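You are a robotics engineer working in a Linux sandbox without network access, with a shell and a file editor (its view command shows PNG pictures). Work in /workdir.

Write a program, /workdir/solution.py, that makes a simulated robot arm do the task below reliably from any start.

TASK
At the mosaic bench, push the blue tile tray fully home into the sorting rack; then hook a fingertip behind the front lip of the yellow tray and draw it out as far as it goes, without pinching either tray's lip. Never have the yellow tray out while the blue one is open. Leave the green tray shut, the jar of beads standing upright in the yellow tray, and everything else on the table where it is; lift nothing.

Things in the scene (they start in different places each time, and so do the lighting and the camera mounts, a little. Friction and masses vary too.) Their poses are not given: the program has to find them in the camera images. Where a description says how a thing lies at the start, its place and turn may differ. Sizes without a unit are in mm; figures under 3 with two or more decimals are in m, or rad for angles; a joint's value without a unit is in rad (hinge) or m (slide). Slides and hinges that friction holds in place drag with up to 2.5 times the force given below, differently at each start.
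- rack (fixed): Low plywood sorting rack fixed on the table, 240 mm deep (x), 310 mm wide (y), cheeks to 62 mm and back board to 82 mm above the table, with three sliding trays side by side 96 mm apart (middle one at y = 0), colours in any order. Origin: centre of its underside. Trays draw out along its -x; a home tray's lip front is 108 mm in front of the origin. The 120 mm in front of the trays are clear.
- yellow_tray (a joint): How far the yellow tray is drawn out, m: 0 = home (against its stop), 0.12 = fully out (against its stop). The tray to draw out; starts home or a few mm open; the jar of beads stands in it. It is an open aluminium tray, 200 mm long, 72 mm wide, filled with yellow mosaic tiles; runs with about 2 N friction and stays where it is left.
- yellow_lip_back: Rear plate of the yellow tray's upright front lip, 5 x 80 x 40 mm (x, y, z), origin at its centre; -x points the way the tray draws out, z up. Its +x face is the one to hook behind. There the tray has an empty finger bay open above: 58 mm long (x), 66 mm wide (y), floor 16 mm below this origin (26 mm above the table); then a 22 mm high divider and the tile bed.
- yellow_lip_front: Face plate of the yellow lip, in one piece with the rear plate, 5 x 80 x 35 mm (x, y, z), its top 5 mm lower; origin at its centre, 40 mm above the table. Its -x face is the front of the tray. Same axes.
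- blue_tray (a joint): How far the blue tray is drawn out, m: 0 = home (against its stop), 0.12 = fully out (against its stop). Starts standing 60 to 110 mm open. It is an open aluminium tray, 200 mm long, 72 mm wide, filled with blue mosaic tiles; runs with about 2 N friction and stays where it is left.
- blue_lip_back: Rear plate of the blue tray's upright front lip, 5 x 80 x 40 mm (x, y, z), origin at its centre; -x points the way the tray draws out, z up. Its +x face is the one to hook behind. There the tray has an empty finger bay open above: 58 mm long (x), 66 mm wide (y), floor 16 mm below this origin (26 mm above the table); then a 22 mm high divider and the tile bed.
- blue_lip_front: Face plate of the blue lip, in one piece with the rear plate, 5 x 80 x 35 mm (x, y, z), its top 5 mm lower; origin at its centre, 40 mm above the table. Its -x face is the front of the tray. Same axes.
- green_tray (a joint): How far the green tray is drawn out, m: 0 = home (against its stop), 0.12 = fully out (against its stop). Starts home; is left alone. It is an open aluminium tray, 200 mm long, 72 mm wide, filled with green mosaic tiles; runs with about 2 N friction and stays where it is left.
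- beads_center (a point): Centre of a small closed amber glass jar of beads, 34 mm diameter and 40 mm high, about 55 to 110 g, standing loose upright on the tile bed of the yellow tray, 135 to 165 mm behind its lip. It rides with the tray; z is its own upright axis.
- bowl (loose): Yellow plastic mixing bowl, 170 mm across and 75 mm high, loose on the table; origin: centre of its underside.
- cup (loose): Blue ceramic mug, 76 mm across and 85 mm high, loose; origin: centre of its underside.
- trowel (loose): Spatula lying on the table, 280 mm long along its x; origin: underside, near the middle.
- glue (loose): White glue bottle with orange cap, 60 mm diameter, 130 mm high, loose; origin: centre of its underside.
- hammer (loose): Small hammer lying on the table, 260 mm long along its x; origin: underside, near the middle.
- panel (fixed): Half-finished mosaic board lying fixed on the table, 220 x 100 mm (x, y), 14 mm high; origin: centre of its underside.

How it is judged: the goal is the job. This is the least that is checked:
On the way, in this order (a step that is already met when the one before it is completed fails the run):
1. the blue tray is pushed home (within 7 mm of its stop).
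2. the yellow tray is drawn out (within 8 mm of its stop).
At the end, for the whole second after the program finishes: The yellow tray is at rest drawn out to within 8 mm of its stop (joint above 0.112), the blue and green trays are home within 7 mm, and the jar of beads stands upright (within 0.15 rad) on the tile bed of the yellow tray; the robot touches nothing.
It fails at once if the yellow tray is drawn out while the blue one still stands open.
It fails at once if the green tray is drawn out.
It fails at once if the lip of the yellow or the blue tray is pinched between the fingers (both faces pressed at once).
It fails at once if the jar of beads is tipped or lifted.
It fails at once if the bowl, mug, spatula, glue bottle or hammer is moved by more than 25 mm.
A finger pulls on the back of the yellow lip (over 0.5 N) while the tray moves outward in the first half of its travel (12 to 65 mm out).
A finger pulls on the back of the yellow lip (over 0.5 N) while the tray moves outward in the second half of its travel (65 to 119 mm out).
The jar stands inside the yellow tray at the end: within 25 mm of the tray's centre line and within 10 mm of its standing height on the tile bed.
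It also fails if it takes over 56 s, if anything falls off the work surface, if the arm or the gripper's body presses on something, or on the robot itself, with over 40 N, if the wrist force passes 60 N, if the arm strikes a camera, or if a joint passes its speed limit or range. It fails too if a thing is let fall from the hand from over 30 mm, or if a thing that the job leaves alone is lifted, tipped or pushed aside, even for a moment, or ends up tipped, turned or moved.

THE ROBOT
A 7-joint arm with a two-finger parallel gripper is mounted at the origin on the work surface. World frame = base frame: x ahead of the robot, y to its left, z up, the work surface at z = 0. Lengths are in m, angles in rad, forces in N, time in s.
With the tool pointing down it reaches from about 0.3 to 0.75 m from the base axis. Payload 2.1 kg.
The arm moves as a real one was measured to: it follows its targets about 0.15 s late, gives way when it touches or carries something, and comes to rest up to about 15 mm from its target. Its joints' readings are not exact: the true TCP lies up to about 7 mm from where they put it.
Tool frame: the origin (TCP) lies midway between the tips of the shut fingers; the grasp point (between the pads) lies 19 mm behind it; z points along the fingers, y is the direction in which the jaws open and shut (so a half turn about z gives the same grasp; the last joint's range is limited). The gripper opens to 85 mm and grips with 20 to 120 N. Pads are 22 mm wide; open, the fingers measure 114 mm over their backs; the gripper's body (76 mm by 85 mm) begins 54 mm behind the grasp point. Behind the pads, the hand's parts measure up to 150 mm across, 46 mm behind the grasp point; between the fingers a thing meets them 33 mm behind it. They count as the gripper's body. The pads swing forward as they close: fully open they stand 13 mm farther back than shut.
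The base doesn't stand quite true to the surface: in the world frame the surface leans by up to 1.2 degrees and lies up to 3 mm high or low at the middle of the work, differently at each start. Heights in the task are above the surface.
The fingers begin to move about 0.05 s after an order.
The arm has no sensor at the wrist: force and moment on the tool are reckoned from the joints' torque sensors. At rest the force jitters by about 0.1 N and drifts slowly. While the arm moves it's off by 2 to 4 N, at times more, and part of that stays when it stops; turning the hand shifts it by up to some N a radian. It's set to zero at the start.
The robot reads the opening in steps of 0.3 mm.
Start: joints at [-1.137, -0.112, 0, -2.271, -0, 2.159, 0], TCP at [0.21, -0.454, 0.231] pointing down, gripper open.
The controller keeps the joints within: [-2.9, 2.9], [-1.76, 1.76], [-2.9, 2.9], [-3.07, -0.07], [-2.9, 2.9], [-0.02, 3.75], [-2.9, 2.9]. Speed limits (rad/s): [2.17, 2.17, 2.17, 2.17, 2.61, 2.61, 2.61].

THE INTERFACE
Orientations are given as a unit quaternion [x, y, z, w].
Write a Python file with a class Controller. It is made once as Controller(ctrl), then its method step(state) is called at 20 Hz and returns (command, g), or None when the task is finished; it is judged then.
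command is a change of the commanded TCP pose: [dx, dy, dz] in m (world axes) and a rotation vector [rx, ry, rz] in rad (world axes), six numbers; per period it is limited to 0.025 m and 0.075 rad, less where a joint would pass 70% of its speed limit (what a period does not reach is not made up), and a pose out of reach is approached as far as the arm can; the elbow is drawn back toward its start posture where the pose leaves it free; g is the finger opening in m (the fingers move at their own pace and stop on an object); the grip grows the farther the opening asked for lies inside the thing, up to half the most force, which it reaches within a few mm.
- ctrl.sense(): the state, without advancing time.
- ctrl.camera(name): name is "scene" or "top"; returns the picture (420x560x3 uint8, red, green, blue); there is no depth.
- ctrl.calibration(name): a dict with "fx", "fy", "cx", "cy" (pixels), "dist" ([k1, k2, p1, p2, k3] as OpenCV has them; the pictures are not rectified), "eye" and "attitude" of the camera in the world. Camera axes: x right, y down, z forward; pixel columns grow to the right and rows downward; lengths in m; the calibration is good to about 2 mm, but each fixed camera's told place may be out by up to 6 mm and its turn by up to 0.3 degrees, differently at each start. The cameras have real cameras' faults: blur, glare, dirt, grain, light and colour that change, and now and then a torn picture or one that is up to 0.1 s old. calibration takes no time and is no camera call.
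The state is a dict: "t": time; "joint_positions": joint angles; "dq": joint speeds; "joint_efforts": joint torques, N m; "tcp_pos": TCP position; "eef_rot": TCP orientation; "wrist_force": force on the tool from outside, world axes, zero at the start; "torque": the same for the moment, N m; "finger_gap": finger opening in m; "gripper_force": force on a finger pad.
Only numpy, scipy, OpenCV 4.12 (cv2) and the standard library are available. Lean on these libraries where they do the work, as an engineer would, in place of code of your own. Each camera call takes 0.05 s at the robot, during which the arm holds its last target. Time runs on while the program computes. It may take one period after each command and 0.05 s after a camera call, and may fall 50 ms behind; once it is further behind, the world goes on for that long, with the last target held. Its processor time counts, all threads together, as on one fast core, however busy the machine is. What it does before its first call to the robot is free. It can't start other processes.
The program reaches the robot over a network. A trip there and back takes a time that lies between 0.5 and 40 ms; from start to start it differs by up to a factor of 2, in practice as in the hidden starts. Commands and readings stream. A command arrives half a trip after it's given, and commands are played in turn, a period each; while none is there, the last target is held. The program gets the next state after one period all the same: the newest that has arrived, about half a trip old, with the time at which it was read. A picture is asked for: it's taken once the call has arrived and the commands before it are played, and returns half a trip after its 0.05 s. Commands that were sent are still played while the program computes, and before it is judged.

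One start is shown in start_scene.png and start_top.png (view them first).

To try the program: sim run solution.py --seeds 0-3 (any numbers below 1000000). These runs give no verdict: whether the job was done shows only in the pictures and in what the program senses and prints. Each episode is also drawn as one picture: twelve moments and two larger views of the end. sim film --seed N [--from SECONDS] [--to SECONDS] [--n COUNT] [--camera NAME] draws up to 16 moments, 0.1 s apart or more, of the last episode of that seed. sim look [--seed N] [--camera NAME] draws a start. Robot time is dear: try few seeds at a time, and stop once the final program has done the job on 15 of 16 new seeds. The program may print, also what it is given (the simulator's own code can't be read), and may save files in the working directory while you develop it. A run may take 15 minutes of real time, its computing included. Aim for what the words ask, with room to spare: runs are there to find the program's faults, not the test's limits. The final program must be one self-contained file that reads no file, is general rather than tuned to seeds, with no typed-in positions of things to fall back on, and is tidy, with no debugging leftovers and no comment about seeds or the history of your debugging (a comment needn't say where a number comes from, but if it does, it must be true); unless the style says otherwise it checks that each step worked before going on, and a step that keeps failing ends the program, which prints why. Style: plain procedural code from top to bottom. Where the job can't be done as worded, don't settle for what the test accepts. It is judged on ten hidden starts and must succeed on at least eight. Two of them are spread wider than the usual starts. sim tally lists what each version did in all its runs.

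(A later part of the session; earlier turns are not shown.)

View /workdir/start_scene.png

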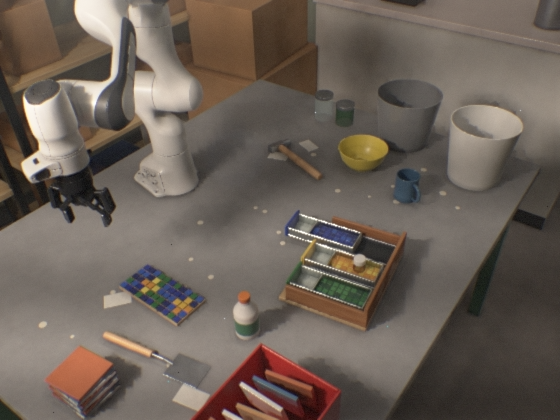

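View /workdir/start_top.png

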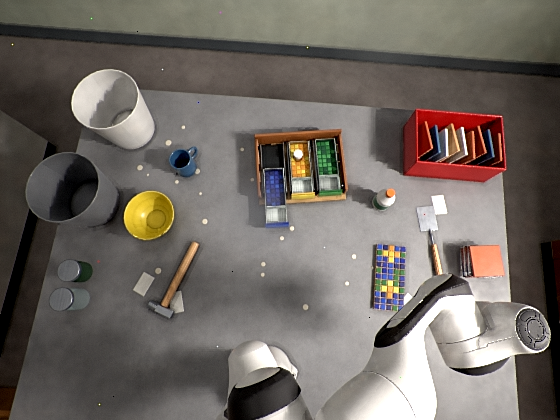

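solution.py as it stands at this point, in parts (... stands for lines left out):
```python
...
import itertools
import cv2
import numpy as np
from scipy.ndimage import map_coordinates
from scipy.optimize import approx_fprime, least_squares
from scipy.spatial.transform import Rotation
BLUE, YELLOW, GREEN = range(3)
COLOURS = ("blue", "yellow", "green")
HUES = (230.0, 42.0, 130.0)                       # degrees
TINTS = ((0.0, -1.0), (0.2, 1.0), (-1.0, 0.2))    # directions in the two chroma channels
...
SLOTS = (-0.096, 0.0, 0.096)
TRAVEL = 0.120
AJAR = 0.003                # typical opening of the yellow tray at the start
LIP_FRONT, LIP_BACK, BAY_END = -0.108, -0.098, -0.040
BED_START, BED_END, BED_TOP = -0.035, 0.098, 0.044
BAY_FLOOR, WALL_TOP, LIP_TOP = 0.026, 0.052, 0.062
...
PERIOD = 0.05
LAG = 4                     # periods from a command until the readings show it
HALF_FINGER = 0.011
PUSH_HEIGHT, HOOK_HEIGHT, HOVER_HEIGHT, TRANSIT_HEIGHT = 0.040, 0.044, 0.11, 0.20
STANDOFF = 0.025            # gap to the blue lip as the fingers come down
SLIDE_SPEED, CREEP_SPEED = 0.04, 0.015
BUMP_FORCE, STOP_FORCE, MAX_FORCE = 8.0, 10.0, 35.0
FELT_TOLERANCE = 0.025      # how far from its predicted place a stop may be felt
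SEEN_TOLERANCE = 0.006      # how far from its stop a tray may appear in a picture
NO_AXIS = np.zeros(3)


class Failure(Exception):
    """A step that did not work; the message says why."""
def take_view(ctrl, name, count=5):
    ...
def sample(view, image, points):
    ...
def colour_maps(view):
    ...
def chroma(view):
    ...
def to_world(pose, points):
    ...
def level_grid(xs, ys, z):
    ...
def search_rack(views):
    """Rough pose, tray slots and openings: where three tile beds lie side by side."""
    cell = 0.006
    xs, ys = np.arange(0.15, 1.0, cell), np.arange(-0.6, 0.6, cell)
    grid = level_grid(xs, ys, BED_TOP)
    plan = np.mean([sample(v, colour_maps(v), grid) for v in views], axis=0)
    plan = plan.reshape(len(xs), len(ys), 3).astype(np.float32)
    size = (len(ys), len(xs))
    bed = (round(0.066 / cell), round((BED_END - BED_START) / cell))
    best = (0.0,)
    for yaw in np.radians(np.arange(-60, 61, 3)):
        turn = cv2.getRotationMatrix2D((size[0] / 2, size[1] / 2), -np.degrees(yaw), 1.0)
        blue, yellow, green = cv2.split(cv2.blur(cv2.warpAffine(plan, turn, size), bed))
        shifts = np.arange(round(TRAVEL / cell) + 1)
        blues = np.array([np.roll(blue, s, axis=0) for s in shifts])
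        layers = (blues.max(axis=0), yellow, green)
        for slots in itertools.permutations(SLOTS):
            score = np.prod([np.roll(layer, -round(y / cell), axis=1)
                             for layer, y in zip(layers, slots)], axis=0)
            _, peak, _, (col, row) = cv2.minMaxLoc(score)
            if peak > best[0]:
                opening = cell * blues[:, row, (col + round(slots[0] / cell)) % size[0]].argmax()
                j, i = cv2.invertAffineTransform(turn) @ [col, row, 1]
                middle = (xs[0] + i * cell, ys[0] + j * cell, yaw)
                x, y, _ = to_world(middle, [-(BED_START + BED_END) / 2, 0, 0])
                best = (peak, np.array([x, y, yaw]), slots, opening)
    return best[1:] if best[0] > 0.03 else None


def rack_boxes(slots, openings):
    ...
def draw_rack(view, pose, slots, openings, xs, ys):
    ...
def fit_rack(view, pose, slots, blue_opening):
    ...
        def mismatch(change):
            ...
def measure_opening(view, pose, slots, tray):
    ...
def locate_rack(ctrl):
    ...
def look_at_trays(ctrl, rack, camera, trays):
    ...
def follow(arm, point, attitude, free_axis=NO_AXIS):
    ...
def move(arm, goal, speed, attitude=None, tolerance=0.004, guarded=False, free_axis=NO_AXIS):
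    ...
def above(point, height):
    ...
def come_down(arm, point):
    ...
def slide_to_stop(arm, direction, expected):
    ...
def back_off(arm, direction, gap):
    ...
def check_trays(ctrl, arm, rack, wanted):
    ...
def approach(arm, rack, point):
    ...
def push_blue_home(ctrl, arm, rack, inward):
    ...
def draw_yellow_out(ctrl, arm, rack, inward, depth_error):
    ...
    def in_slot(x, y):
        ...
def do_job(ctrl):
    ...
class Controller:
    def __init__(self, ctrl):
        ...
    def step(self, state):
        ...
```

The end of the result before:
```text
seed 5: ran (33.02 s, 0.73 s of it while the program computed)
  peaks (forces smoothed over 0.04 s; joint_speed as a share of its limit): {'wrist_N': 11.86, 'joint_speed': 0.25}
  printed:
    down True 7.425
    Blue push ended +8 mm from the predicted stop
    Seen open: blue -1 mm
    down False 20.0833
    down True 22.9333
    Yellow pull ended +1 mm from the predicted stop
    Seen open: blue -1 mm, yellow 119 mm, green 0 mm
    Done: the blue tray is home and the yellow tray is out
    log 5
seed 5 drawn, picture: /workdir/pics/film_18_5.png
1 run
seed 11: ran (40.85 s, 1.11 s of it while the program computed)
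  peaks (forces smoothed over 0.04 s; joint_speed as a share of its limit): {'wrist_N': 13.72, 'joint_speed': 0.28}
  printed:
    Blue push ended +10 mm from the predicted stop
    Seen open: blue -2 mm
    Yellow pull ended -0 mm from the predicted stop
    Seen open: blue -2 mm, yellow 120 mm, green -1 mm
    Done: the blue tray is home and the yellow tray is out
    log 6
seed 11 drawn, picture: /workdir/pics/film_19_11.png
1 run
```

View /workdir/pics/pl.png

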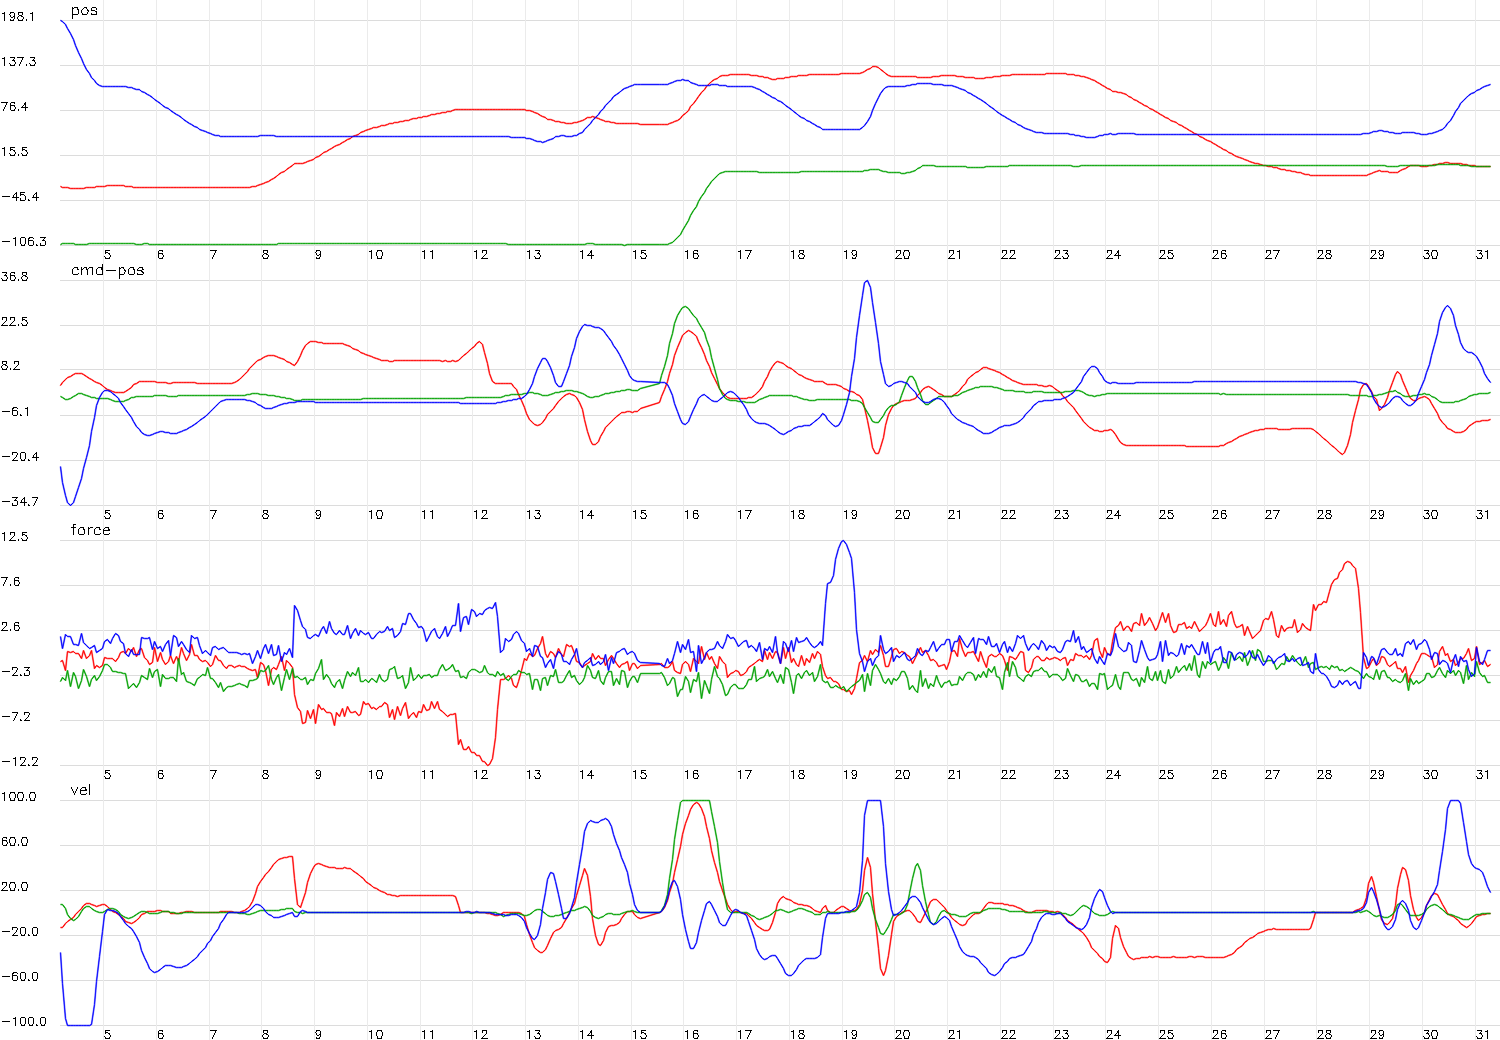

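```bash
cd /workdir; sed -i 's/^FELT_TOLERANCE = 0.025 /FELT_TOLERANCE = 0.030 /; s/"""Rough pose, tray slots and openings: where three tile beds lie side by side."""/"""Rough pose, tray slots and blue opening from three tile beds side by side, or None."""/' solution.py; cat solution.py; sim run solution.py --seeds 100-107
```

```text
"""Push the blue tray home, then hook the yellow tray's lip and draw the tray out.

The rack is found by fitting a box model of it to both cameras. The fingers stay shut
throughout and work as one peg, so they cannot pinch a lip. Each tray is moved until its
stop is felt, and the result is then checked in the pictures.
"""
import itertools

import cv2
import numpy as np
from scipy.ndimage import map_coordinates
from scipy.optimize import approx_fprime, least_squares
from scipy.spatial.transform import Rotation

BLUE, YELLOW, GREEN = range(3)
COLOURS = ("blue", "yellow", "green")
HUES = (230.0, 42.0, 130.0)                       # degrees
TINTS = ((0.0, -1.0), (0.2, 1.0), (-1.0, 0.2))    # directions in the two chroma channels

# Rack and trays, in the rack's frame with the trays home (m).
SLOTS = (-0.096, 0.0, 0.096)
TRAVEL = 0.120
AJAR = 0.003                # typical opening of the yellow tray at the start
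LIP_FRONT, LIP_BACK, BAY_END = -0.108, -0.098, -0.040
BED_START, BED_END, BED_TOP = -0.035, 0.098, 0.044
BAY_FLOOR, WALL_TOP, LIP_TOP = 0.026, 0.052, 0.062

# Motion (m, s, N).
PERIOD = 0.05
LAG = 4                     # periods from a command until the readings show it
HALF_FINGER = 0.011
PUSH_HEIGHT, HOOK_HEIGHT, HOVER_HEIGHT, TRANSIT_HEIGHT = 0.040, 0.044, 0.11, 0.20
STANDOFF = 0.025            # gap to the blue lip as the fingers come down
SLIDE_SPEED, CREEP_SPEED = 0.04, 0.015
BUMP_FORCE, STOP_FORCE, MAX_FORCE = 8.0, 10.0, 35.0
FELT_TOLERANCE = 0.030      # how far from its predicted place a stop may be felt
SEEN_TOLERANCE = 0.006      # how far from its stop a tray may appear in a picture
NO_AXIS = np.zeros(3)


class Failure(Exception):
    """A step that did not work; the message says why."""


# ---------------------------------------------------------------- pictures

def take_view(ctrl, name, count=5):
    """A camera's calibration with a white-balanced median of several pictures."""
    picture = np.median([ctrl.camera(name) for _ in range(count)], axis=0).astype(np.float32)
    pixels = picture[::4, ::4].reshape(-1, 3)
    usable = pixels[(pixels.min(axis=1) > 30) & (pixels.max(axis=1) < 245)]
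    if len(usable):
        picture /= np.median(usable / usable.mean(axis=1, keepdims=True), axis=0)
    cal = ctrl.calibration(name)
    return {
        "picture": picture,
        "eye": np.asarray(cal["eye"], float),
        "to_camera": Rotation.from_quat(cal["attitude"]).inv(),
        "matrix": np.array([[cal["fx"], 0, cal["cx"]], [0, cal["fy"], cal["cy"]], [0, 0, 1.0]]),
        "dist": np.asarray(cal["dist"], float),
    }


def sample(view, image, points):
    """The image's channels at the pixels where the given world points appear."""
    local = view["to_camera"].apply(points - view["eye"])
    uv = cv2.projectPoints(local, np.zeros(3), np.zeros(3), view["matrix"], view["dist"])[0][:, 0]
    return np.stack([map_coordinates(image[..., c], uv.T[::-1], order=1)
                     for c in range(image.shape[2])], axis=-1)


def colour_maps(view):
    """How blue, yellow and green each pixel is, from 0 to 1."""
    smooth = cv2.GaussianBlur(view["picture"], (0, 0), 0.8)
    hue, saturation, value = cv2.split(cv2.cvtColor(smooth, cv2.COLOR_RGB2HSV))
    vivid = np.clip((saturation * value / (value + 15) - 0.08) / 0.2, 0, 1)
    off = [np.abs((hue - h + 180) % 360 - 180) for h in HUES]
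    return np.dstack([vivid * np.clip(2 - o / w, 0, 1) for o, w in zip(off, (18, 12, 25))])


def chroma(view):
    """Two colour channels that hardly change with light and shade."""
    r, g, b = cv2.split(cv2.GaussianBlur(view["picture"], (0, 0), 0.7))
    return np.dstack([r - g, (r + g) / 2 - b]) / (r + g + b + 60)[..., None]


def to_world(pose, points):
    """Points of the rack's frame in the world; pose is (x, y, yaw)."""
    return Rotation.from_euler("z", pose[2]).apply(points) + [pose[0], pose[1], 0.0]


def level_grid(xs, ys, z):
    return np.stack(np.meshgrid(xs, ys, [z], indexing="ij"), axis=-1).reshape(-1, 3)


# ---------------------------------------------------------------- finding the rack

def search_rack(views):
    """Rough pose, tray slots and blue opening from three tile beds side by side, or None."""
    cell = 0.006
    xs, ys = np.arange(0.15, 1.0, cell), np.arange(-0.6, 0.6, cell)
    grid = level_grid(xs, ys, BED_TOP)
    plan = np.mean([sample(v, colour_maps(v), grid) for v in views], axis=0)
    plan = plan.reshape(len(xs), len(ys), 3).astype(np.float32)
    size = (len(ys), len(xs))
    bed = (round(0.066 / cell), round((BED_END - BED_START) / cell))
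    best = (0.0,)
    for yaw in np.radians(np.arange(-60, 61, 3)):
        turn = cv2.getRotationMatrix2D((size[0] / 2, size[1] / 2), -np.degrees(yaw), 1.0)
        blue, yellow, green = cv2.split(cv2.blur(cv2.warpAffine(plan, turn, size), bed))
        shifts = np.arange(round(TRAVEL / cell) + 1)
        blues = np.array([np.roll(blue, s, axis=0) for s in shifts])
        layers = (blues.max(axis=0), yellow, green)
        for slots in itertools.permutations(SLOTS):
            score = np.prod([np.roll(layer, -round(y / cell), axis=1)
                             for layer, y in zip(layers, slots)], axis=0)
            _, peak, _, (col, row) = cv2.minMaxLoc(score)
            if peak > best[0]:
                opening = cell * blues[:, row, (col + round(slots[0] / cell)) % size[0]].argmax()
                j, i = cv2.invertAffineTransform(turn) @ [col, row, 1]
                middle = (xs[0] + i * cell, ys[0] + j * cell, yaw)
                x, y, _ = to_world(middle, [-(BED_START + BED_END) / 2, 0, 0])
                best = (peak, np.array([x, y, yaw]), slots, opening)
    return best[1:] if best[0] > 0.03 else None


def rack_boxes(slots, openings):
    """The rack as boxes: (material, tray it moves with or -1, low corner, high corner)."""
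    boxes = [("table", -1, (-1, -1, -0.01), (1, 1, 0)),
             ("base", -1, (-0.12, -0.155, 0), (0.12, 0.155, 0.011)),
             ("runners", -1, (-0.098, -0.146, 0), (0.108, 0.146, 0.02)),
             ("wood", -1, (-0.10, -0.154, 0.011), (0.116, -0.146, 0.062)),
             ("wood", -1, (-0.10, 0.146, 0.011), (0.116, 0.154, 0.062)),
             ("wood", -1, (0.108, -0.154, 0.011), (0.116, 0.154, 0.082))]
    for tray, colour in enumerate(COLOURS):
        parts = [(colour + " lip", (LIP_FRONT, -0.04, 0.0225), (LIP_FRONT + 0.005, 0.04, 0.0575)),
                 (colour + " lip", (LIP_FRONT + 0.005, -0.04, 0.022), (LIP_BACK, 0.04, LIP_TOP)),
                 (colour + " bed", (BED_START, -0.033, BAY_FLOOR), (BED_END, 0.033, BED_TOP)),
                 ("metal", (LIP_BACK, -0.036, 0.022), (BED_END, 0.036, BAY_FLOOR)),
                 ("metal", (LIP_BACK, -0.036, 0.022), (BED_END, -0.033, WALL_TOP)),
                 ("metal", (LIP_BACK, 0.033, 0.022), (BED_END, 0.036, WALL_TOP)),
                 ("metal", (BAY_END, -0.033, 0.022), (BED_START, 0.033, 0.048)),
                 ("metal", (BED_END, -0.036, 0.022), (BED_END + 0.003, 0.036, WALL_TOP))]
        shift = np.array([-openings[tray], slots[tray], 0.0])
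        boxes += [(material, tray, low + shift, high + shift) for material, low, high in parts]
    return boxes


def draw_rack(view, pose, slots, openings, xs, ys):
    """What the camera sees through each cell of a level grid in the rack's frame.

    Returns the surface points, their materials and the trays they move with.
    """
    eye = Rotation.from_euler("z", -pose[2]).apply(view["eye"] - [pose[0], pose[1], 0.0])
    rays = np.float32(level_grid(xs, ys, BED_TOP) - eye)
    inverse = 1 / np.where(rays == 0, 1e-9, rays).T.copy()
    materials, trays, lows, highs = map(np.array, zip(*rack_boxes(slots, openings)))
    depths = []
    for low, high in zip(lows, highs):
        a, b = (np.float32(corner - eye)[:, None] * inverse for corner in (low, high))
        enter, leave = np.minimum(a, b).max(axis=0), np.maximum(a, b).min(axis=0)
        depths.append(np.where(enter <= leave, enter, np.inf))
    first = np.argmin(depths, axis=0)
    return eye + rays * np.min(depths, axis=0)[:, None], materials[first], trays[first]


def fit_rack(view, pose, slots, blue_opening):
    """Refine the pose and the blue opening by aligning a drawing of the rack with one view.

    Also returns the share of the colour variation along its edges that the drawing explains.
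    """
    xs, ys = np.arange(-0.26, 0.17, 0.002), np.arange(-0.19, 0.19, 0.002)
    shape = (len(xs), len(ys), -1)
    image = chroma(view)
    for _ in range(4):
        points, materials, trays = draw_rack(view, pose, slots, (blue_opening, AJAR, 0), xs, ys)
        seen = sample(view, image, to_world(pose, points))
        drawing = np.zeros_like(seen)
        for material in set(materials):
            drawing[materials == material] = np.median(seen[materials == material], axis=0)
        drawing = cv2.GaussianBlur(drawing.reshape(shape), (0, 0), 1.5)
        contrast = cv2.morphologyEx(drawing, cv2.MORPH_GRADIENT, np.ones((3, 3))).sum(axis=2)
        edges = np.argsort(-contrast.ravel())[:12000:3]
        sliding = cv2.dilate(np.uint8(trays == BLUE).reshape(shape), np.ones((5, 5))).ravel()
        slide = np.outer(sliding[edges] & (materials[edges] != "wood"), [-1, 0, 0])
        points, wanted = points[edges], drawing.reshape(-1, 2)[edges]

        def mismatch(change):
            moved = to_world(pose + change[:3], points + slide * change[3])
            return (sample(view, image, moved) - wanted).ravel()

        scale = np.array([0.003, 0.003, 0.02, 0.003])
        fit = least_squares(mismatch, np.zeros(4), lambda c: approx_fprime(c, mismatch, scale / 10),
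                            loss="soft_l1", f_scale=0.04, x_scale=scale, max_nfev=6)
        pose, blue_opening = pose + fit.x[:3], blue_opening + fit.x[3]
    observed = fit.fun.reshape(-1, 2) + wanted
    return pose, blue_opening, 1 - np.mean(fit.fun ** 2) / observed.var(axis=0).mean()


def measure_opening(view, pose, slots, tray):
    """How far a tray is out: slide the pattern lip, grey bay, tile bed along its slot."""
    openings = [TRAVEL if t == tray else 0.0 for t in (BLUE, YELLOW, GREEN)]
    xs = np.arange(LIP_FRONT - 0.03, BED_START + 0.04, 0.002) - TRAVEL
    ys = np.arange(-0.05, 0.05, 0.003) + slots[tray]
    points, materials, trays = draw_rack(view, pose, slots, openings, xs, ys)
    points, coloured = points[trays == tray], materials[trays == tray] != "metal"
    image = chroma(view) @ TINTS[tray]
    trials = np.arange(-0.015, TRAVEL + 0.015, 0.001)
    matches = []
    for opening in trials:
        moved = to_world(pose, points + [TRAVEL - opening, 0, 0])
        matches.append(np.corrcoef(sample(view, image[..., None], moved)[:, 0], coloured)[0, 1])
    return trials[np.argmax(matches)]


def locate_rack(ctrl):
    """The rack's pose and slots, the blue opening, and the pose as each camera sees it."""
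    for _ in range(3):
        views = {name: take_view(ctrl, name) for name in ("top", "scene")}
        found = search_rack(views.values())
        if found is None:
            continue
        rough, slots, opening = found
        fits = {name: fit_rack(view, rough, slots, opening) for name, view in views.items()}
        fits = {name: fit for name, fit in fits.items() if fit[2] > 0.45}
        if not fits:
            continue
        poses, openings, _ = map(np.array, zip(*fits.values()))
        if np.any(np.ptp(poses, axis=0) > [0.035, 0.035, 0.08]):
            continue
        # The top camera is nearer and looks almost straight down, so it counts double.
        weights = [2 if name == "top" else 1 for name in fits]
        return {"pose": np.average(poses, axis=0, weights=weights), "slots": slots,
                "blue": openings.mean(), "seen": {name: fit[0] for name, fit in fits.items()}}
    raise Failure("the cameras do not show a rack with three coloured trays clearly")


def look_at_trays(ctrl, rack, camera, trays):
    """The openings of some trays as one camera sees them."""
    view, pose = take_view(ctrl, camera), rack["seen"].get(camera, rack["pose"])
    return np.array([measure_opening(view, pose, rack["slots"], tray) for tray in trays])


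# ---------------------------------------------------------------- moving the arm
# These generators yield one command per period. `arm` holds the newest state, the
# wanted positions and attitudes so far, and the last tracking error.

def follow(arm, point, attitude, free_axis=NO_AXIS):
    """Go to the path's next point, correcting the tracking error except along free_axis."""
    state, path, attitudes = arm["state"], arm["path"], arm["attitudes"]
    if np.linalg.norm(state["wrist_force"]) > MAX_FORCE:
        raise Failure("the hand met too much force")
    error = path[-LAG] - state["tcp_pos"]
    error -= free_axis * (error @ free_axis)
    lasting = error - np.clip(error, -0.001, 0.001)
    shift = point - path[-1] + 0.4 * (error - arm["error"]) + 0.16 * lasting
    twist = (attitudes[-LAG] * Rotation.from_quat(state["eef_rot"]).inv()).as_rotvec()
    turn = (attitude * attitudes[-1].inv()).as_rotvec() + 0.06 * twist
    path.append(point)
    attitudes.append(attitude)
    arm["error"] = error
    arm["state"] = yield np.r_[shift, turn]


def move(arm, goal, speed, attitude=None, tolerance=0.004, guarded=False, free_axis=NO_AXIS):
    """Move smoothly along a straight line and wait for the hand to arrive.

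    Returns whether it did; a guarded move gives up when something pushes the hand upward.
    """
    start, first = arm["path"][-1], arm["attitudes"][-1]
    turn = np.zeros(3) if attitude is None else (attitude * first.inv()).as_rotvec()
    duration = 1.5 * max(np.linalg.norm(goal - start) / speed, np.linalg.norm(turn) / 0.8, 0.2)
    idle_force = arm["state"]["wrist_force"]
    for time in np.arange(PERIOD, duration + 1.5, PERIOD):
        u = min(time / duration, 1.0)
        s = u * u * (3 - 2 * u)
        yield from follow(arm, start + s * (goal - start), Rotation.from_rotvec(s * turn) * first,
                          free_axis)
        if guarded and arm["state"]["wrist_force"][2] - idle_force[2] > BUMP_FORCE:
            return False
        if time > duration + LAG * PERIOD and np.linalg.norm(arm["error"]) < tolerance:
            return True
    return False


def above(point, height):
    return np.r_[point[:2], height]


def come_down(arm, point):
    """Hover over a point and lower the fingers to it. Returns False, hovering, if blocked."""
    yield from move(arm, above(point, HOVER_HEIGHT), 0.15)
    arrived = yield from move(arm, point, 0.05, tolerance=0.003, guarded=True)
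    if not arrived:
        yield from move(arm, above(point, HOVER_HEIGHT), 0.1)
    return arrived


def slide_to_stop(arm, direction, expected):
    """Drive along a direction until the hand stalls under load, creeping near the expected stop.

    Returns how far beyond the expected place the hand got.
    """
    idle_force = arm["state"]["wrist_force"]
    speed, progress = 0.0, []
    while True:
        progress.append((arm["state"]["tcp_pos"] - expected) @ direction)
        load = (idle_force - arm["state"]["wrist_force"]) @ direction
        stalled = len(progress) > 8 and progress[-1] - progress[-8] < 0.001
        lead = (arm["path"][-1] - arm["state"]["tcp_pos"]) @ direction
        if (stalled and load > STOP_FORCE) or lead > 0.04 or progress[-1] > FELT_TOLERANCE:
            return progress[-1]
        speed = min(speed + 0.003, np.clip(-progress[-1], CREEP_SPEED, SLIDE_SPEED))
        yield from follow(arm, arm["path"][-1] + direction * speed * PERIOD,
                          arm["attitudes"][-1], direction)


def back_off(arm, direction, gap):
    """Unload the fingers, leave a gap to the lip they pressed along direction, and rise clear."""
    lead = (arm["path"][-1] - arm["state"]["tcp_pos"]) @ direction
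    unloaded = arm["path"][-1] - direction * lead
    yield from move(arm, unloaded, 0.08, free_axis=direction)
    yield from move(arm, unloaded - direction * gap, 0.04)
    yield from move(arm, above(arm["path"][-1], HOVER_HEIGHT), 0.08)


def check_trays(ctrl, arm, rack, wanted):
    """Whether the trays are seen at the wanted openings, and the openings seen.

    If the scene camera disagrees, the arm goes back to where it started, out of the top
    camera's way, and that camera decides.
    """
    trays, targets = list(wanted), np.array(list(wanted.values()))
    seen = look_at_trays(ctrl, rack, "scene", trays)
    if np.abs(seen - targets).max() > SEEN_TOLERANCE:
        yield from move(arm, above(arm["path"][-1], TRANSIT_HEIGHT), 0.2)
        yield from move(arm, arm["path"][0], 0.35, tolerance=0.02)
        seen = look_at_trays(ctrl, rack, "top", trays)
    print("Seen open:", ", ".join(f"{COLOURS[t]} {1000 * d:.0f} mm" for t, d in zip(trays, seen)))
    return np.abs(seen - targets).max() <= SEEN_TOLERANCE, dict(zip(trays, seen))


def approach(arm, rack, point):
    """Bring the shut fingers down to a point, crossing the table high if they are far from it."""
    if arm["path"][-1][2] > HOVER_HEIGHT + 0.01:
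        pointing_down = Rotation.from_euler("xz", [np.pi, rack["pose"][2]])
        yield from move(arm, above(point, TRANSIT_HEIGHT), 0.3, pointing_down, tolerance=0.01)
    if arm["state"]["finger_gap"] > 0.005:
        raise Failure("the fingers did not shut")
    return (yield from come_down(arm, point))


# ---------------------------------------------------------------- the job

def push_blue_home(ctrl, arm, rack, inward):
    """Push on the blue lip's front. Returns how far behind its predicted place the stop was felt."""
    home = to_world(rack["pose"], [LIP_FRONT - HALF_FINGER, rack["slots"][BLUE], PUSH_HEIGHT])
    opening = rack["blue"]
    for extra_room in (0.0, 0.01, 0.02):
        if not (yield from approach(arm, rack, home - inward * (opening + STANDOFF + extra_room))):
            reason = "the fingers could not get down in front of it"
            continue
        beyond = yield from slide_to_stop(arm, inward, home)
        print(f"Blue push ended {1000 * beyond:+.0f} mm from the predicted stop")
        yield from back_off(arm, inward, 0.018)
        looks_home, seen = yield from check_trays(ctrl, arm, rack, {BLUE: 0.0})
        if looks_home and abs(beyond) < FELT_TOLERANCE:
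            return beyond
        reason = "its stop was not felt" if looks_home else "it is still seen open"
        opening = max(seen[BLUE], -beyond, 0.0)
    raise Failure("the blue tray is not home: " + reason)


def draw_yellow_out(ctrl, arm, rack, inward, depth_error):
    """Dip into the yellow tray's finger bay and pull on the back of its lip."""
    def in_slot(x, y):
        return to_world(rack["pose"], [x + depth_error, rack["slots"][YELLOW] + y, HOOK_HEIGHT])

    opening = AJAR
    for sideways in (0.0, 0.01, -0.01):
        bay = in_slot((LIP_BACK + BAY_END) / 2 - opening, sideways)
        if not (yield from approach(arm, rack, bay)):
            reason = "the fingers could not get into its bay"
            continue
        out = in_slot(LIP_BACK + HALF_FINGER - TRAVEL, sideways)
        beyond = yield from slide_to_stop(arm, -inward, out)
        print(f"Yellow pull ended {1000 * beyond:+.0f} mm from the predicted stop")
        yield from back_off(arm, -inward, 0.012)
        wanted = {BLUE: 0.0, YELLOW: TRAVEL, GREEN: 0.0}
        looks_done, seen = yield from check_trays(ctrl, arm, rack, wanted)
        if looks_done and abs(beyond) < FELT_TOLERANCE:
            return
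        if max(abs(seen[BLUE]), abs(seen[GREEN])) > SEEN_TOLERANCE:
            raise Failure("the blue or the green tray is not seen home")
        reason = "its stop was not felt" if looks_done else "it is not seen at its stop"
        opening = np.clip(seen[YELLOW], 0.0, TRAVEL)
    raise Failure("the yellow tray is not out: " + reason)


def do_job(ctrl):
    rack = locate_rack(ctrl)
    inward = np.array([np.cos(rack["pose"][2]), np.sin(rack["pose"][2]), 0.0])
    state = ctrl.sense()
    arm = {"state": state, "error": np.zeros(3), "path": [state["tcp_pos"]] * LAG,
           "attitudes": [Rotation.from_quat(state["eef_rot"])] * LAG}
    depth_error = yield from push_blue_home(ctrl, arm, rack, inward)
    yield from draw_yellow_out(ctrl, arm, rack, inward, depth_error)
    print("Done: the blue tray is home and the yellow tray is out")


class Controller:
    def __init__(self, ctrl):
        self.job = do_job(ctrl)
        self.started = False

    def step(self, state):
        try:
            command = self.job.send(state if self.started else None)
        except StopIteration:
            return None
        except Failure as failure:
            print("Stopped:", failure)
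            return None
        self.started = True
        return command, 0.0
seed 100: ran (29.59 s, 0.74 s of it while the program computed)
  peaks (forces smoothed over 0.04 s; joint_speed as a share of its limit): {'wrist_N': 11.3, 'joint_speed': 0.21}
  printed:
    Blue push ended +5 mm from the predicted stop
    Seen open: blue -1 mm
    Yellow pull ended +1 mm from the predicted stop
    Seen open: blue -1 mm, yellow 120 mm, green 0 mm
    Done: the blue tray is home and the yellow tray is out
seed 101: ran (29.57 s, 0.98 s of it while the program computed)
  peaks (forces smoothed over 0.04 s; joint_speed as a share of its limit): {'wrist_N': 13.06, 'joint_speed': 0.26}
  printed:
    Blue push ended +4 mm from the predicted stop
    Seen open: blue 0 mm
    Yellow pull ended +0 mm from the predicted stop
    Seen open: blue 0 mm, yellow 118 mm, green 0 mm
    Done: the blue tray is home and the yellow tray is out
seed 102: ran (29.81 s, 0.68 s of it while the program computed)
  peaks (forces smoothed over 0.04 s; joint_speed as a share of its limit): {'wrist_N': 11.85, 'joint_speed': 0.28}
  printed:
    Blue push ended +2 mm from the predicted stop
    Seen open: blue 2 mm
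    Yellow pull ended +0 mm from the predicted stop
    Seen open: blue 2 mm, yellow 121 mm, green 1 mm
    Done: the blue tray is home and the yellow tray is out
seed 103: ran (29.67 s, 0.64 s of it while the program computed)
  peaks (forces smoothed over 0.04 s; joint_speed as a share of its limit): {'wrist_N': 11.99, 'joint_speed': 0.26}
  printed:
    Blue push ended +5 mm from the predicted stop
    Seen open: blue -2 mm
    Yellow pull ended +1 mm from the predicted stop
    Seen open: blue -1 mm, yellow 119 mm, green -1 mm
    Done: the blue tray is home and the yellow tray is out
seed 104: ran (30.34 s, 0.86 s of it while the program computed)
  peaks (forces smoothed over 0.04 s; joint_speed as a share of its limit): {'wrist_N': 11.92, 'joint_speed': 0.24}
  printed:
    Blue push ended +8 mm from the predicted stop
    Seen open: blue -1 mm
    Yellow pull ended +1 mm from the predicted stop
    Seen open: blue -1 mm, yellow 118 mm, green -1 mm
    Done: the blue tray is home and the yellow tray is out
seed 105: ran (29.6 s, 0.85 s of it while the program computed)
  peaks (forces smoothed over 0.04 s; joint_speed as a share of its limit): {'wrist_N': 9.87, 'joint_speed': 0.21}
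  printed:
    Blue push ended +3 mm from the predicted stop
    Seen open: blue 2 mm
    Yellow pull ended +0 mm from the predicted stop
    Seen open: blue 2 mm, yellow 121 mm, green 1 mm
    Done: the blue tray is home and the yellow tray is out
seed 106: ran (29.78 s, 0.89 s of it while the program computed)
  peaks (forces smoothed over 0.04 s; joint_speed as a share of its limit): {'wrist_N': 12.14, 'joint_speed': 0.25}
  printed:
    Blue push ended +6 mm from the predicted stop
    Seen open: blue 1 mm
    Yellow pull ended +0 mm from the predicted stop
    Seen open: blue 1 mm, yellow 119 mm, green 0 mm
    Done: the blue tray is home and the yellow tray is out
seed 107: ran (29.37 s, 0.73 s of it while the program computed)
  peaks (forces smoothed over 0.04 s; joint_speed as a share of its limit): {'wrist_N': 10.78, 'joint_speed': 0.25}
  printed:
    Blue push ended +4 mm from the predicted stop
    Seen open: blue -1 mm
    Yellow pull ended +1 mm from the predicted stop
    Seen open: blue -1 mm, yellow 118 mm, green 0 mm
    Done: the blue tray is home and the yellow tray is out
seed 100 drawn, picture: /workdir/pics/film_27_100.png
seed 101 drawn, picture: /workdir/pics/film_27_101.png
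seed 102 drawn, picture: /workdir/pics/film_27_102.png
seed 103 drawn, picture: /workdir/pics/film_27_103.png
seed 104 drawn, picture: /workdir/pics/film_27_104.png
seed 105 drawn, picture: /workdir/pics/film_27_105.png
seed 106 drawn, picture: /workdir/pics/film_27_106.png
seed 107 drawn, picture: /workdir/pics/film_27_107.png
8 run
```

```bash
cd /workdir; cat > mont.py <<'E'
import cv2,glob,sys,numpy as np
o=[]
for s in range(int(sys.argv[1]),int(sys.argv[2])+1):
    im=cv2.imread(sorted(glob.glob(f'pics/film_*_{s}.png'))[-1])
    a=cv2.resize(im[:225,:300],(600,450),interpolation=cv2.INTER_CUBIC)[110:410,90:480]
    b=im[675:,600:][110:410,90:480]
    t=cv2.resize(np.hstack([a,b]),None,fx=1.25,fy=1.25,interpolation=cv2.INTER_CUBIC);cv2.putText(t,str(s),(5,20),0,.7,(0,255,255),2);o.append(t)
cv2.imwrite('pics/m.png',np.vstack([np.hstack(o[i:i+2]) for i in range(0,len(o),2)]))
E
python3 mont.py 100 107
```

View /workdir/pics/m.png

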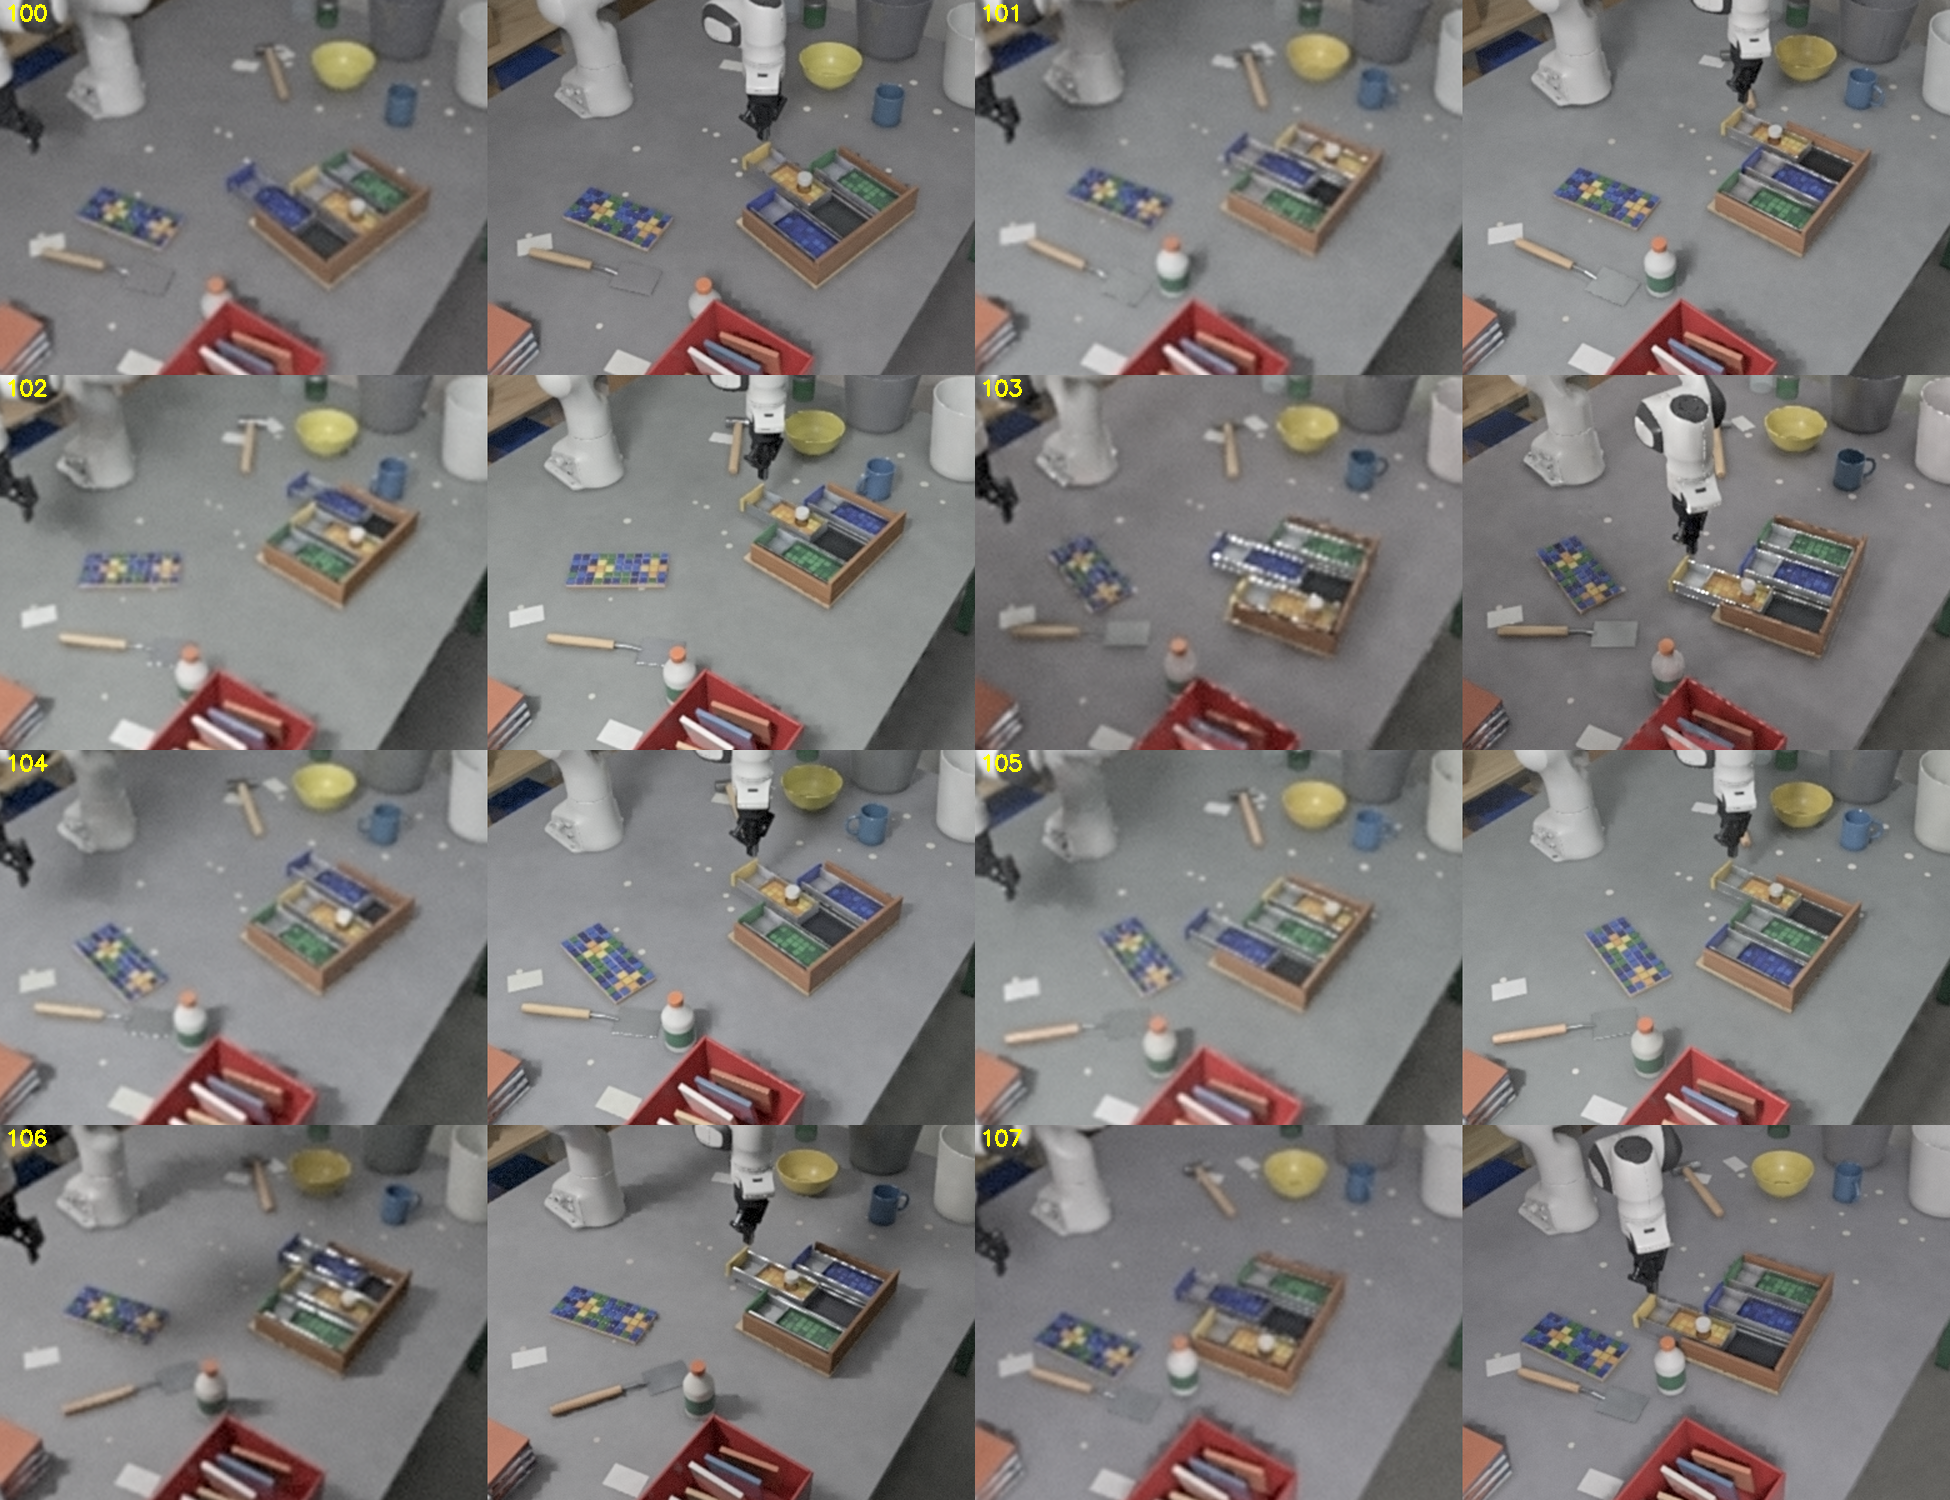

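```bash
cd /workdir; sim run solution.py --seeds 108-115 | grep -v drawn; python3 mont.py 108 115; sim tally
```

View /workdir/pics/m.png

```text
seed 108: ran (29.05 s, 1.01 s of it while the program computed)
  peaks (forces smoothed over 0.04 s; joint_speed as a share of its limit): {'wrist_N': 12.84, 'joint_speed': 0.26}
  printed:
    Blue push ended +7 mm from the predicted stop
    Seen open: blue -1 mm
    Yellow pull ended -1 mm from the predicted stop
    Seen open: blue -1 mm, yellow 117 mm, green 0 mm
    Done: the blue tray is home and the yellow tray is out
seed 109: ran (29.52 s, 0.72 s of it while the program computed)
  peaks (forces smoothed over 0.04 s; joint_speed as a share of its limit): {'wrist_N': 13.33, 'joint_speed': 0.28}
  printed:
    Blue push ended +7 mm from the predicted stop
    Seen open: blue -1 mm
    Yellow pull ended +0 mm from the predicted stop
    Seen open: blue 0 mm, yellow 119 mm, green -1 mm
    Done: the blue tray is home and the yellow tray is out
seed 110: ran (31.11 s, 0.88 s of it while the program computed)
  peaks (forces smoothed over 0.04 s; joint_speed as a share of its limit): {'wrist_N': 14.32, 'joint_speed': 0.26}
  printed:
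    Blue push ended +10 mm from the predicted stop
    Seen open: blue -3 mm
    Yellow pull ended +1 mm from the predicted stop
    Seen open: blue -2 mm, yellow 115 mm, green -1 mm
    Done: the blue tray is home and the yellow tray is out
seed 111: ran (29.07 s, 0.82 s of it while the program computed)
  peaks (forces smoothed over 0.04 s; joint_speed as a share of its limit): {'wrist_N': 11.41, 'joint_speed': 0.26}
  printed:
    Blue push ended +5 mm from the predicted stop
    Seen open: blue 0 mm
    Yellow pull ended -0 mm from the predicted stop
    Seen open: blue 0 mm, yellow 118 mm, green 1 mm
    Done: the blue tray is home and the yellow tray is out
seed 112: ran (34.88 s, 0.88 s of it while the program computed)
  peaks (forces smoothed over 0.04 s; joint_speed as a share of its limit): {'wrist_N': 12.06, 'joint_speed': 0.29}
  printed:
    Blue push ended +2 mm from the predicted stop
    Seen open: blue -5 mm
    Yellow pull ended +1 mm from the predicted stop
    Seen open: blue 2 mm, yellow 123 mm, green 1 mm
    Done: the blue tray is home and the yellow tray is out
seed 113: ran (28.89 s, 0.66 s of it while the program computed)
  peaks (forces smoothed over 0.04 s; joint_speed as a share of its limit): {'wrist_N': 11.69, 'joint_speed': 0.2}
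  printed:
    Blue push ended +1 mm from the predicted stop
    Seen open: blue 2 mm
    Yellow pull ended -3 mm from the predicted stop
    Seen open: blue 2 mm, yellow 119 mm, green 1 mm
    Done: the blue tray is home and the yellow tray is out
seed 114: ran (29.28 s, 0.64 s of it while the program computed)
  peaks (forces smoothed over 0.04 s; joint_speed as a share of its limit): {'wrist_N': 12.89, 'joint_speed': 0.17}
  printed:
    Blue push ended +6 mm from the predicted stop
    Seen open: blue 2 mm
    Yellow pull ended -1 mm from the predicted stop
    Seen open: blue 2 mm, yellow 122 mm, green 1 mm
    Done: the blue tray is home and the yellow tray is out
seed 115: ran (28.62 s, 0.6 s of it while the program computed)
  peaks (forces smoothed over 0.04 s; joint_speed as a share of its limit): {'wrist_N': 10.89, 'joint_speed': 0.22}
  printed:
    Blue push ended +5 mm from the predicted stop
    Seen open: blue -2 mm
    Yellow pull ended -1 mm from the predicted stop
    Seen open: blue -2 mm, yellow 117 mm, green 0 mm
    Done: the blue tray is home and the yellow tray is out
8 run
version 1, grab.py: 12 runs, on seeds 0-11; peak wrist force 0 N, highest fall 0 mm, largest shift of a thing to be left alone 0 mm
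version 2, dev.py: 2 runs, on seeds 0-1; peak wrist force 21 N, highest fall 0 mm, largest shift of a thing to be left alone 0 mm
version 3, dev.py: 3 runs, on seeds 2-4; peak wrist force 13 N, highest fall 0 mm, largest shift of a thing to be left alone 0 mm
version 4, fa.py: 1 runs, on seeds 5; peak wrist force 12 N, highest fall 0 mm, largest shift of a thing to be left alone 0 mm
version 5, fb.py: 1 runs, on seeds 11; peak wrist force 14 N, highest fall 0 mm, largest shift of a thing to be left alone 0 mm
version 6, solution.py as it stands: 16 runs, on seeds 100-115; peak wrist force 14 N, highest fall 0 mm, largest shift of a thing to be left alone 0 mm
```

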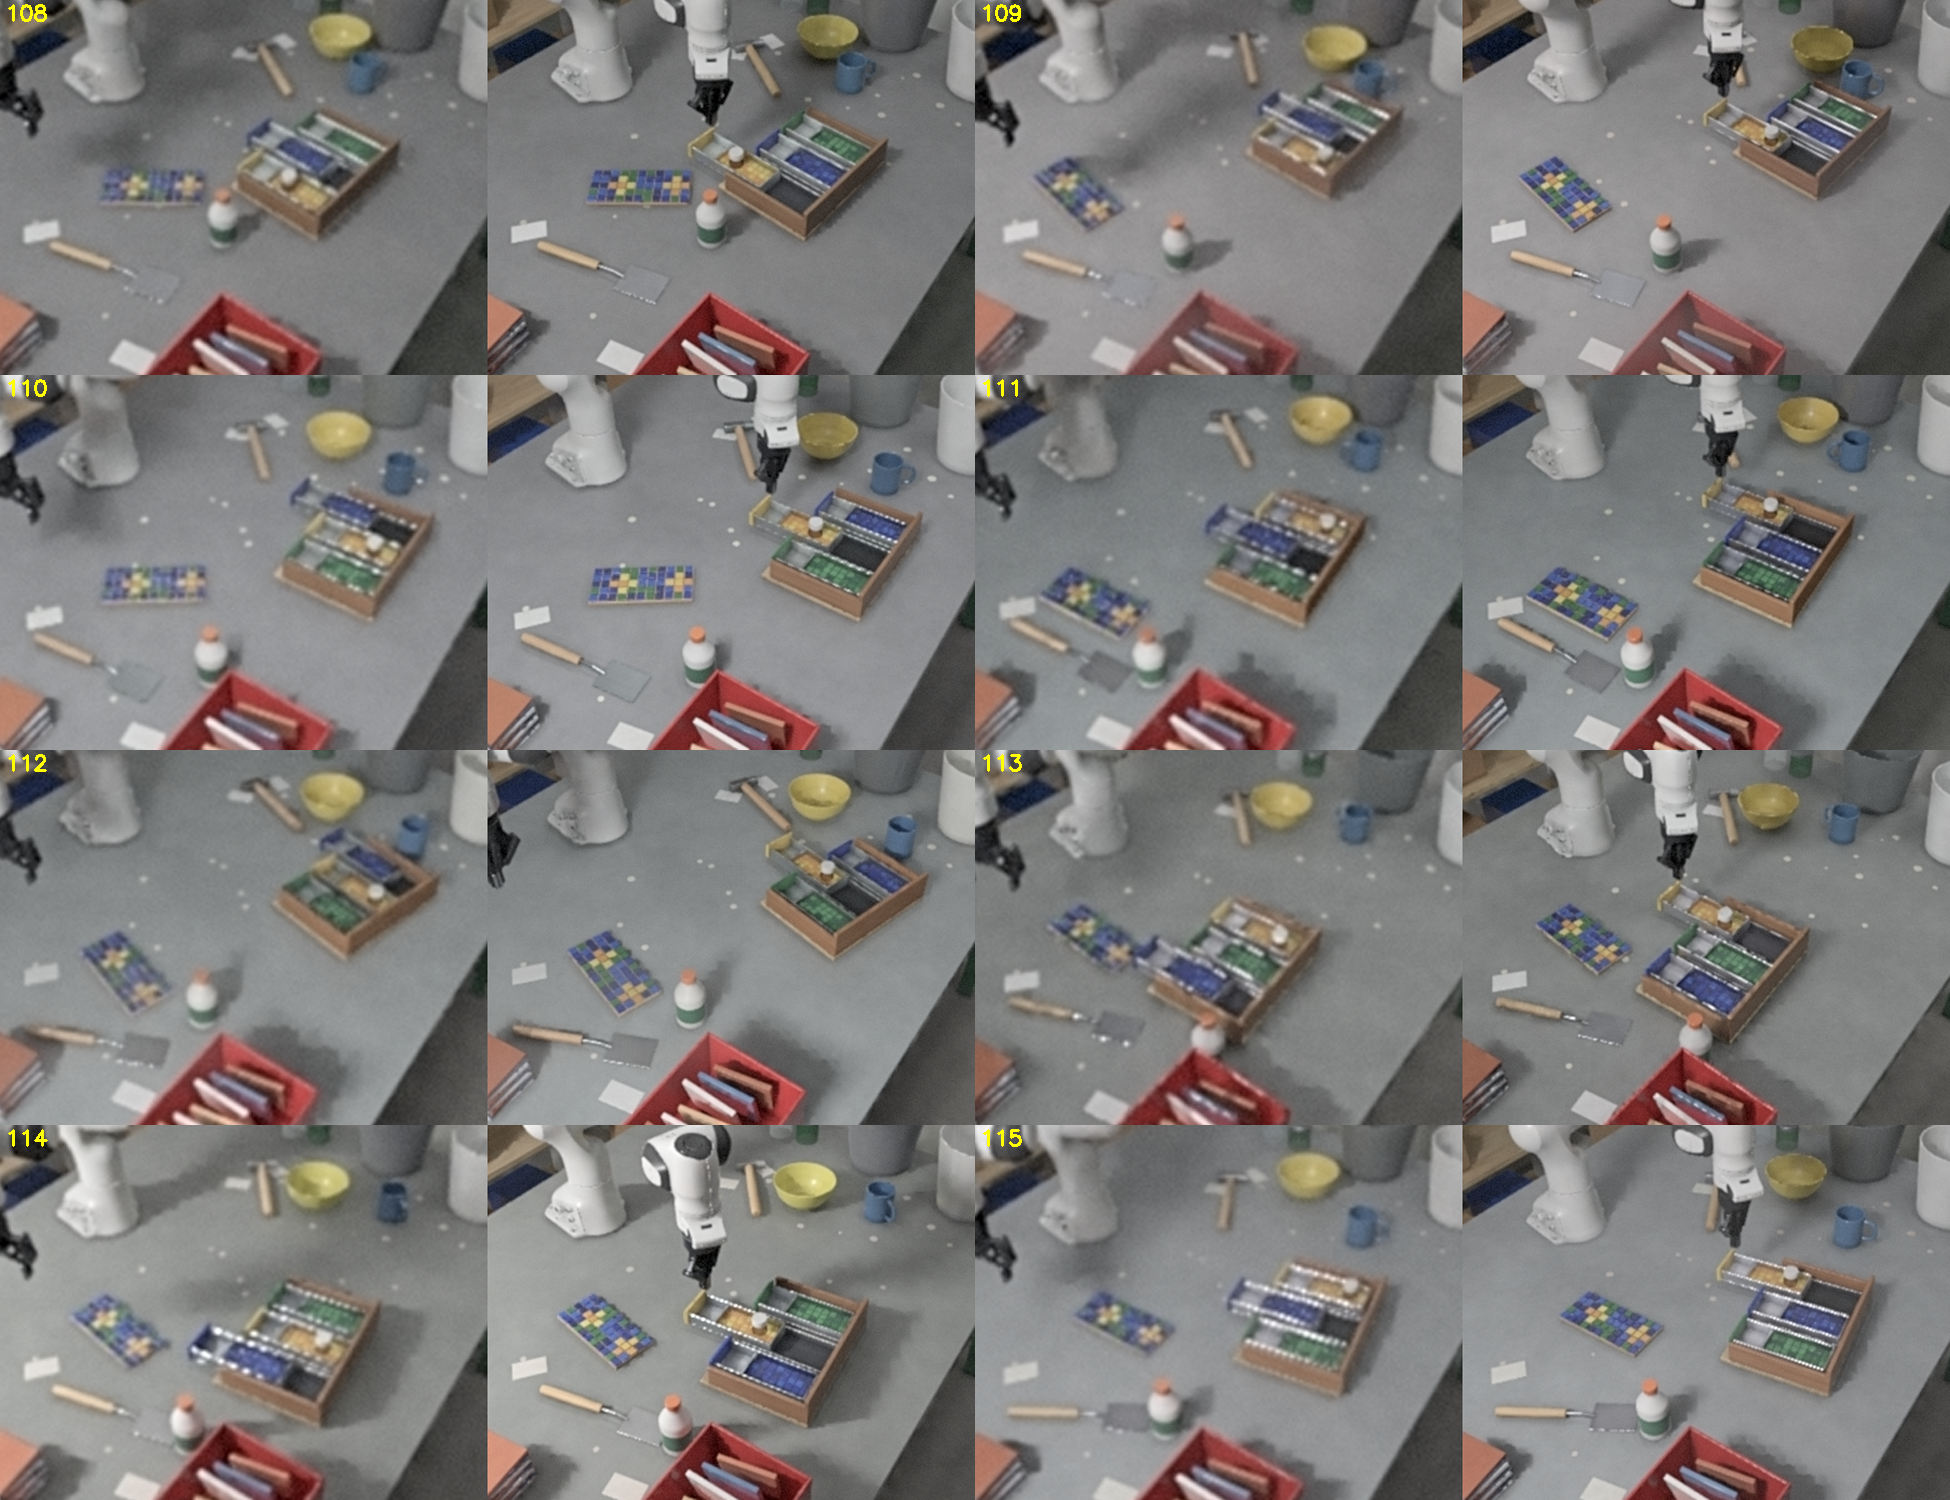

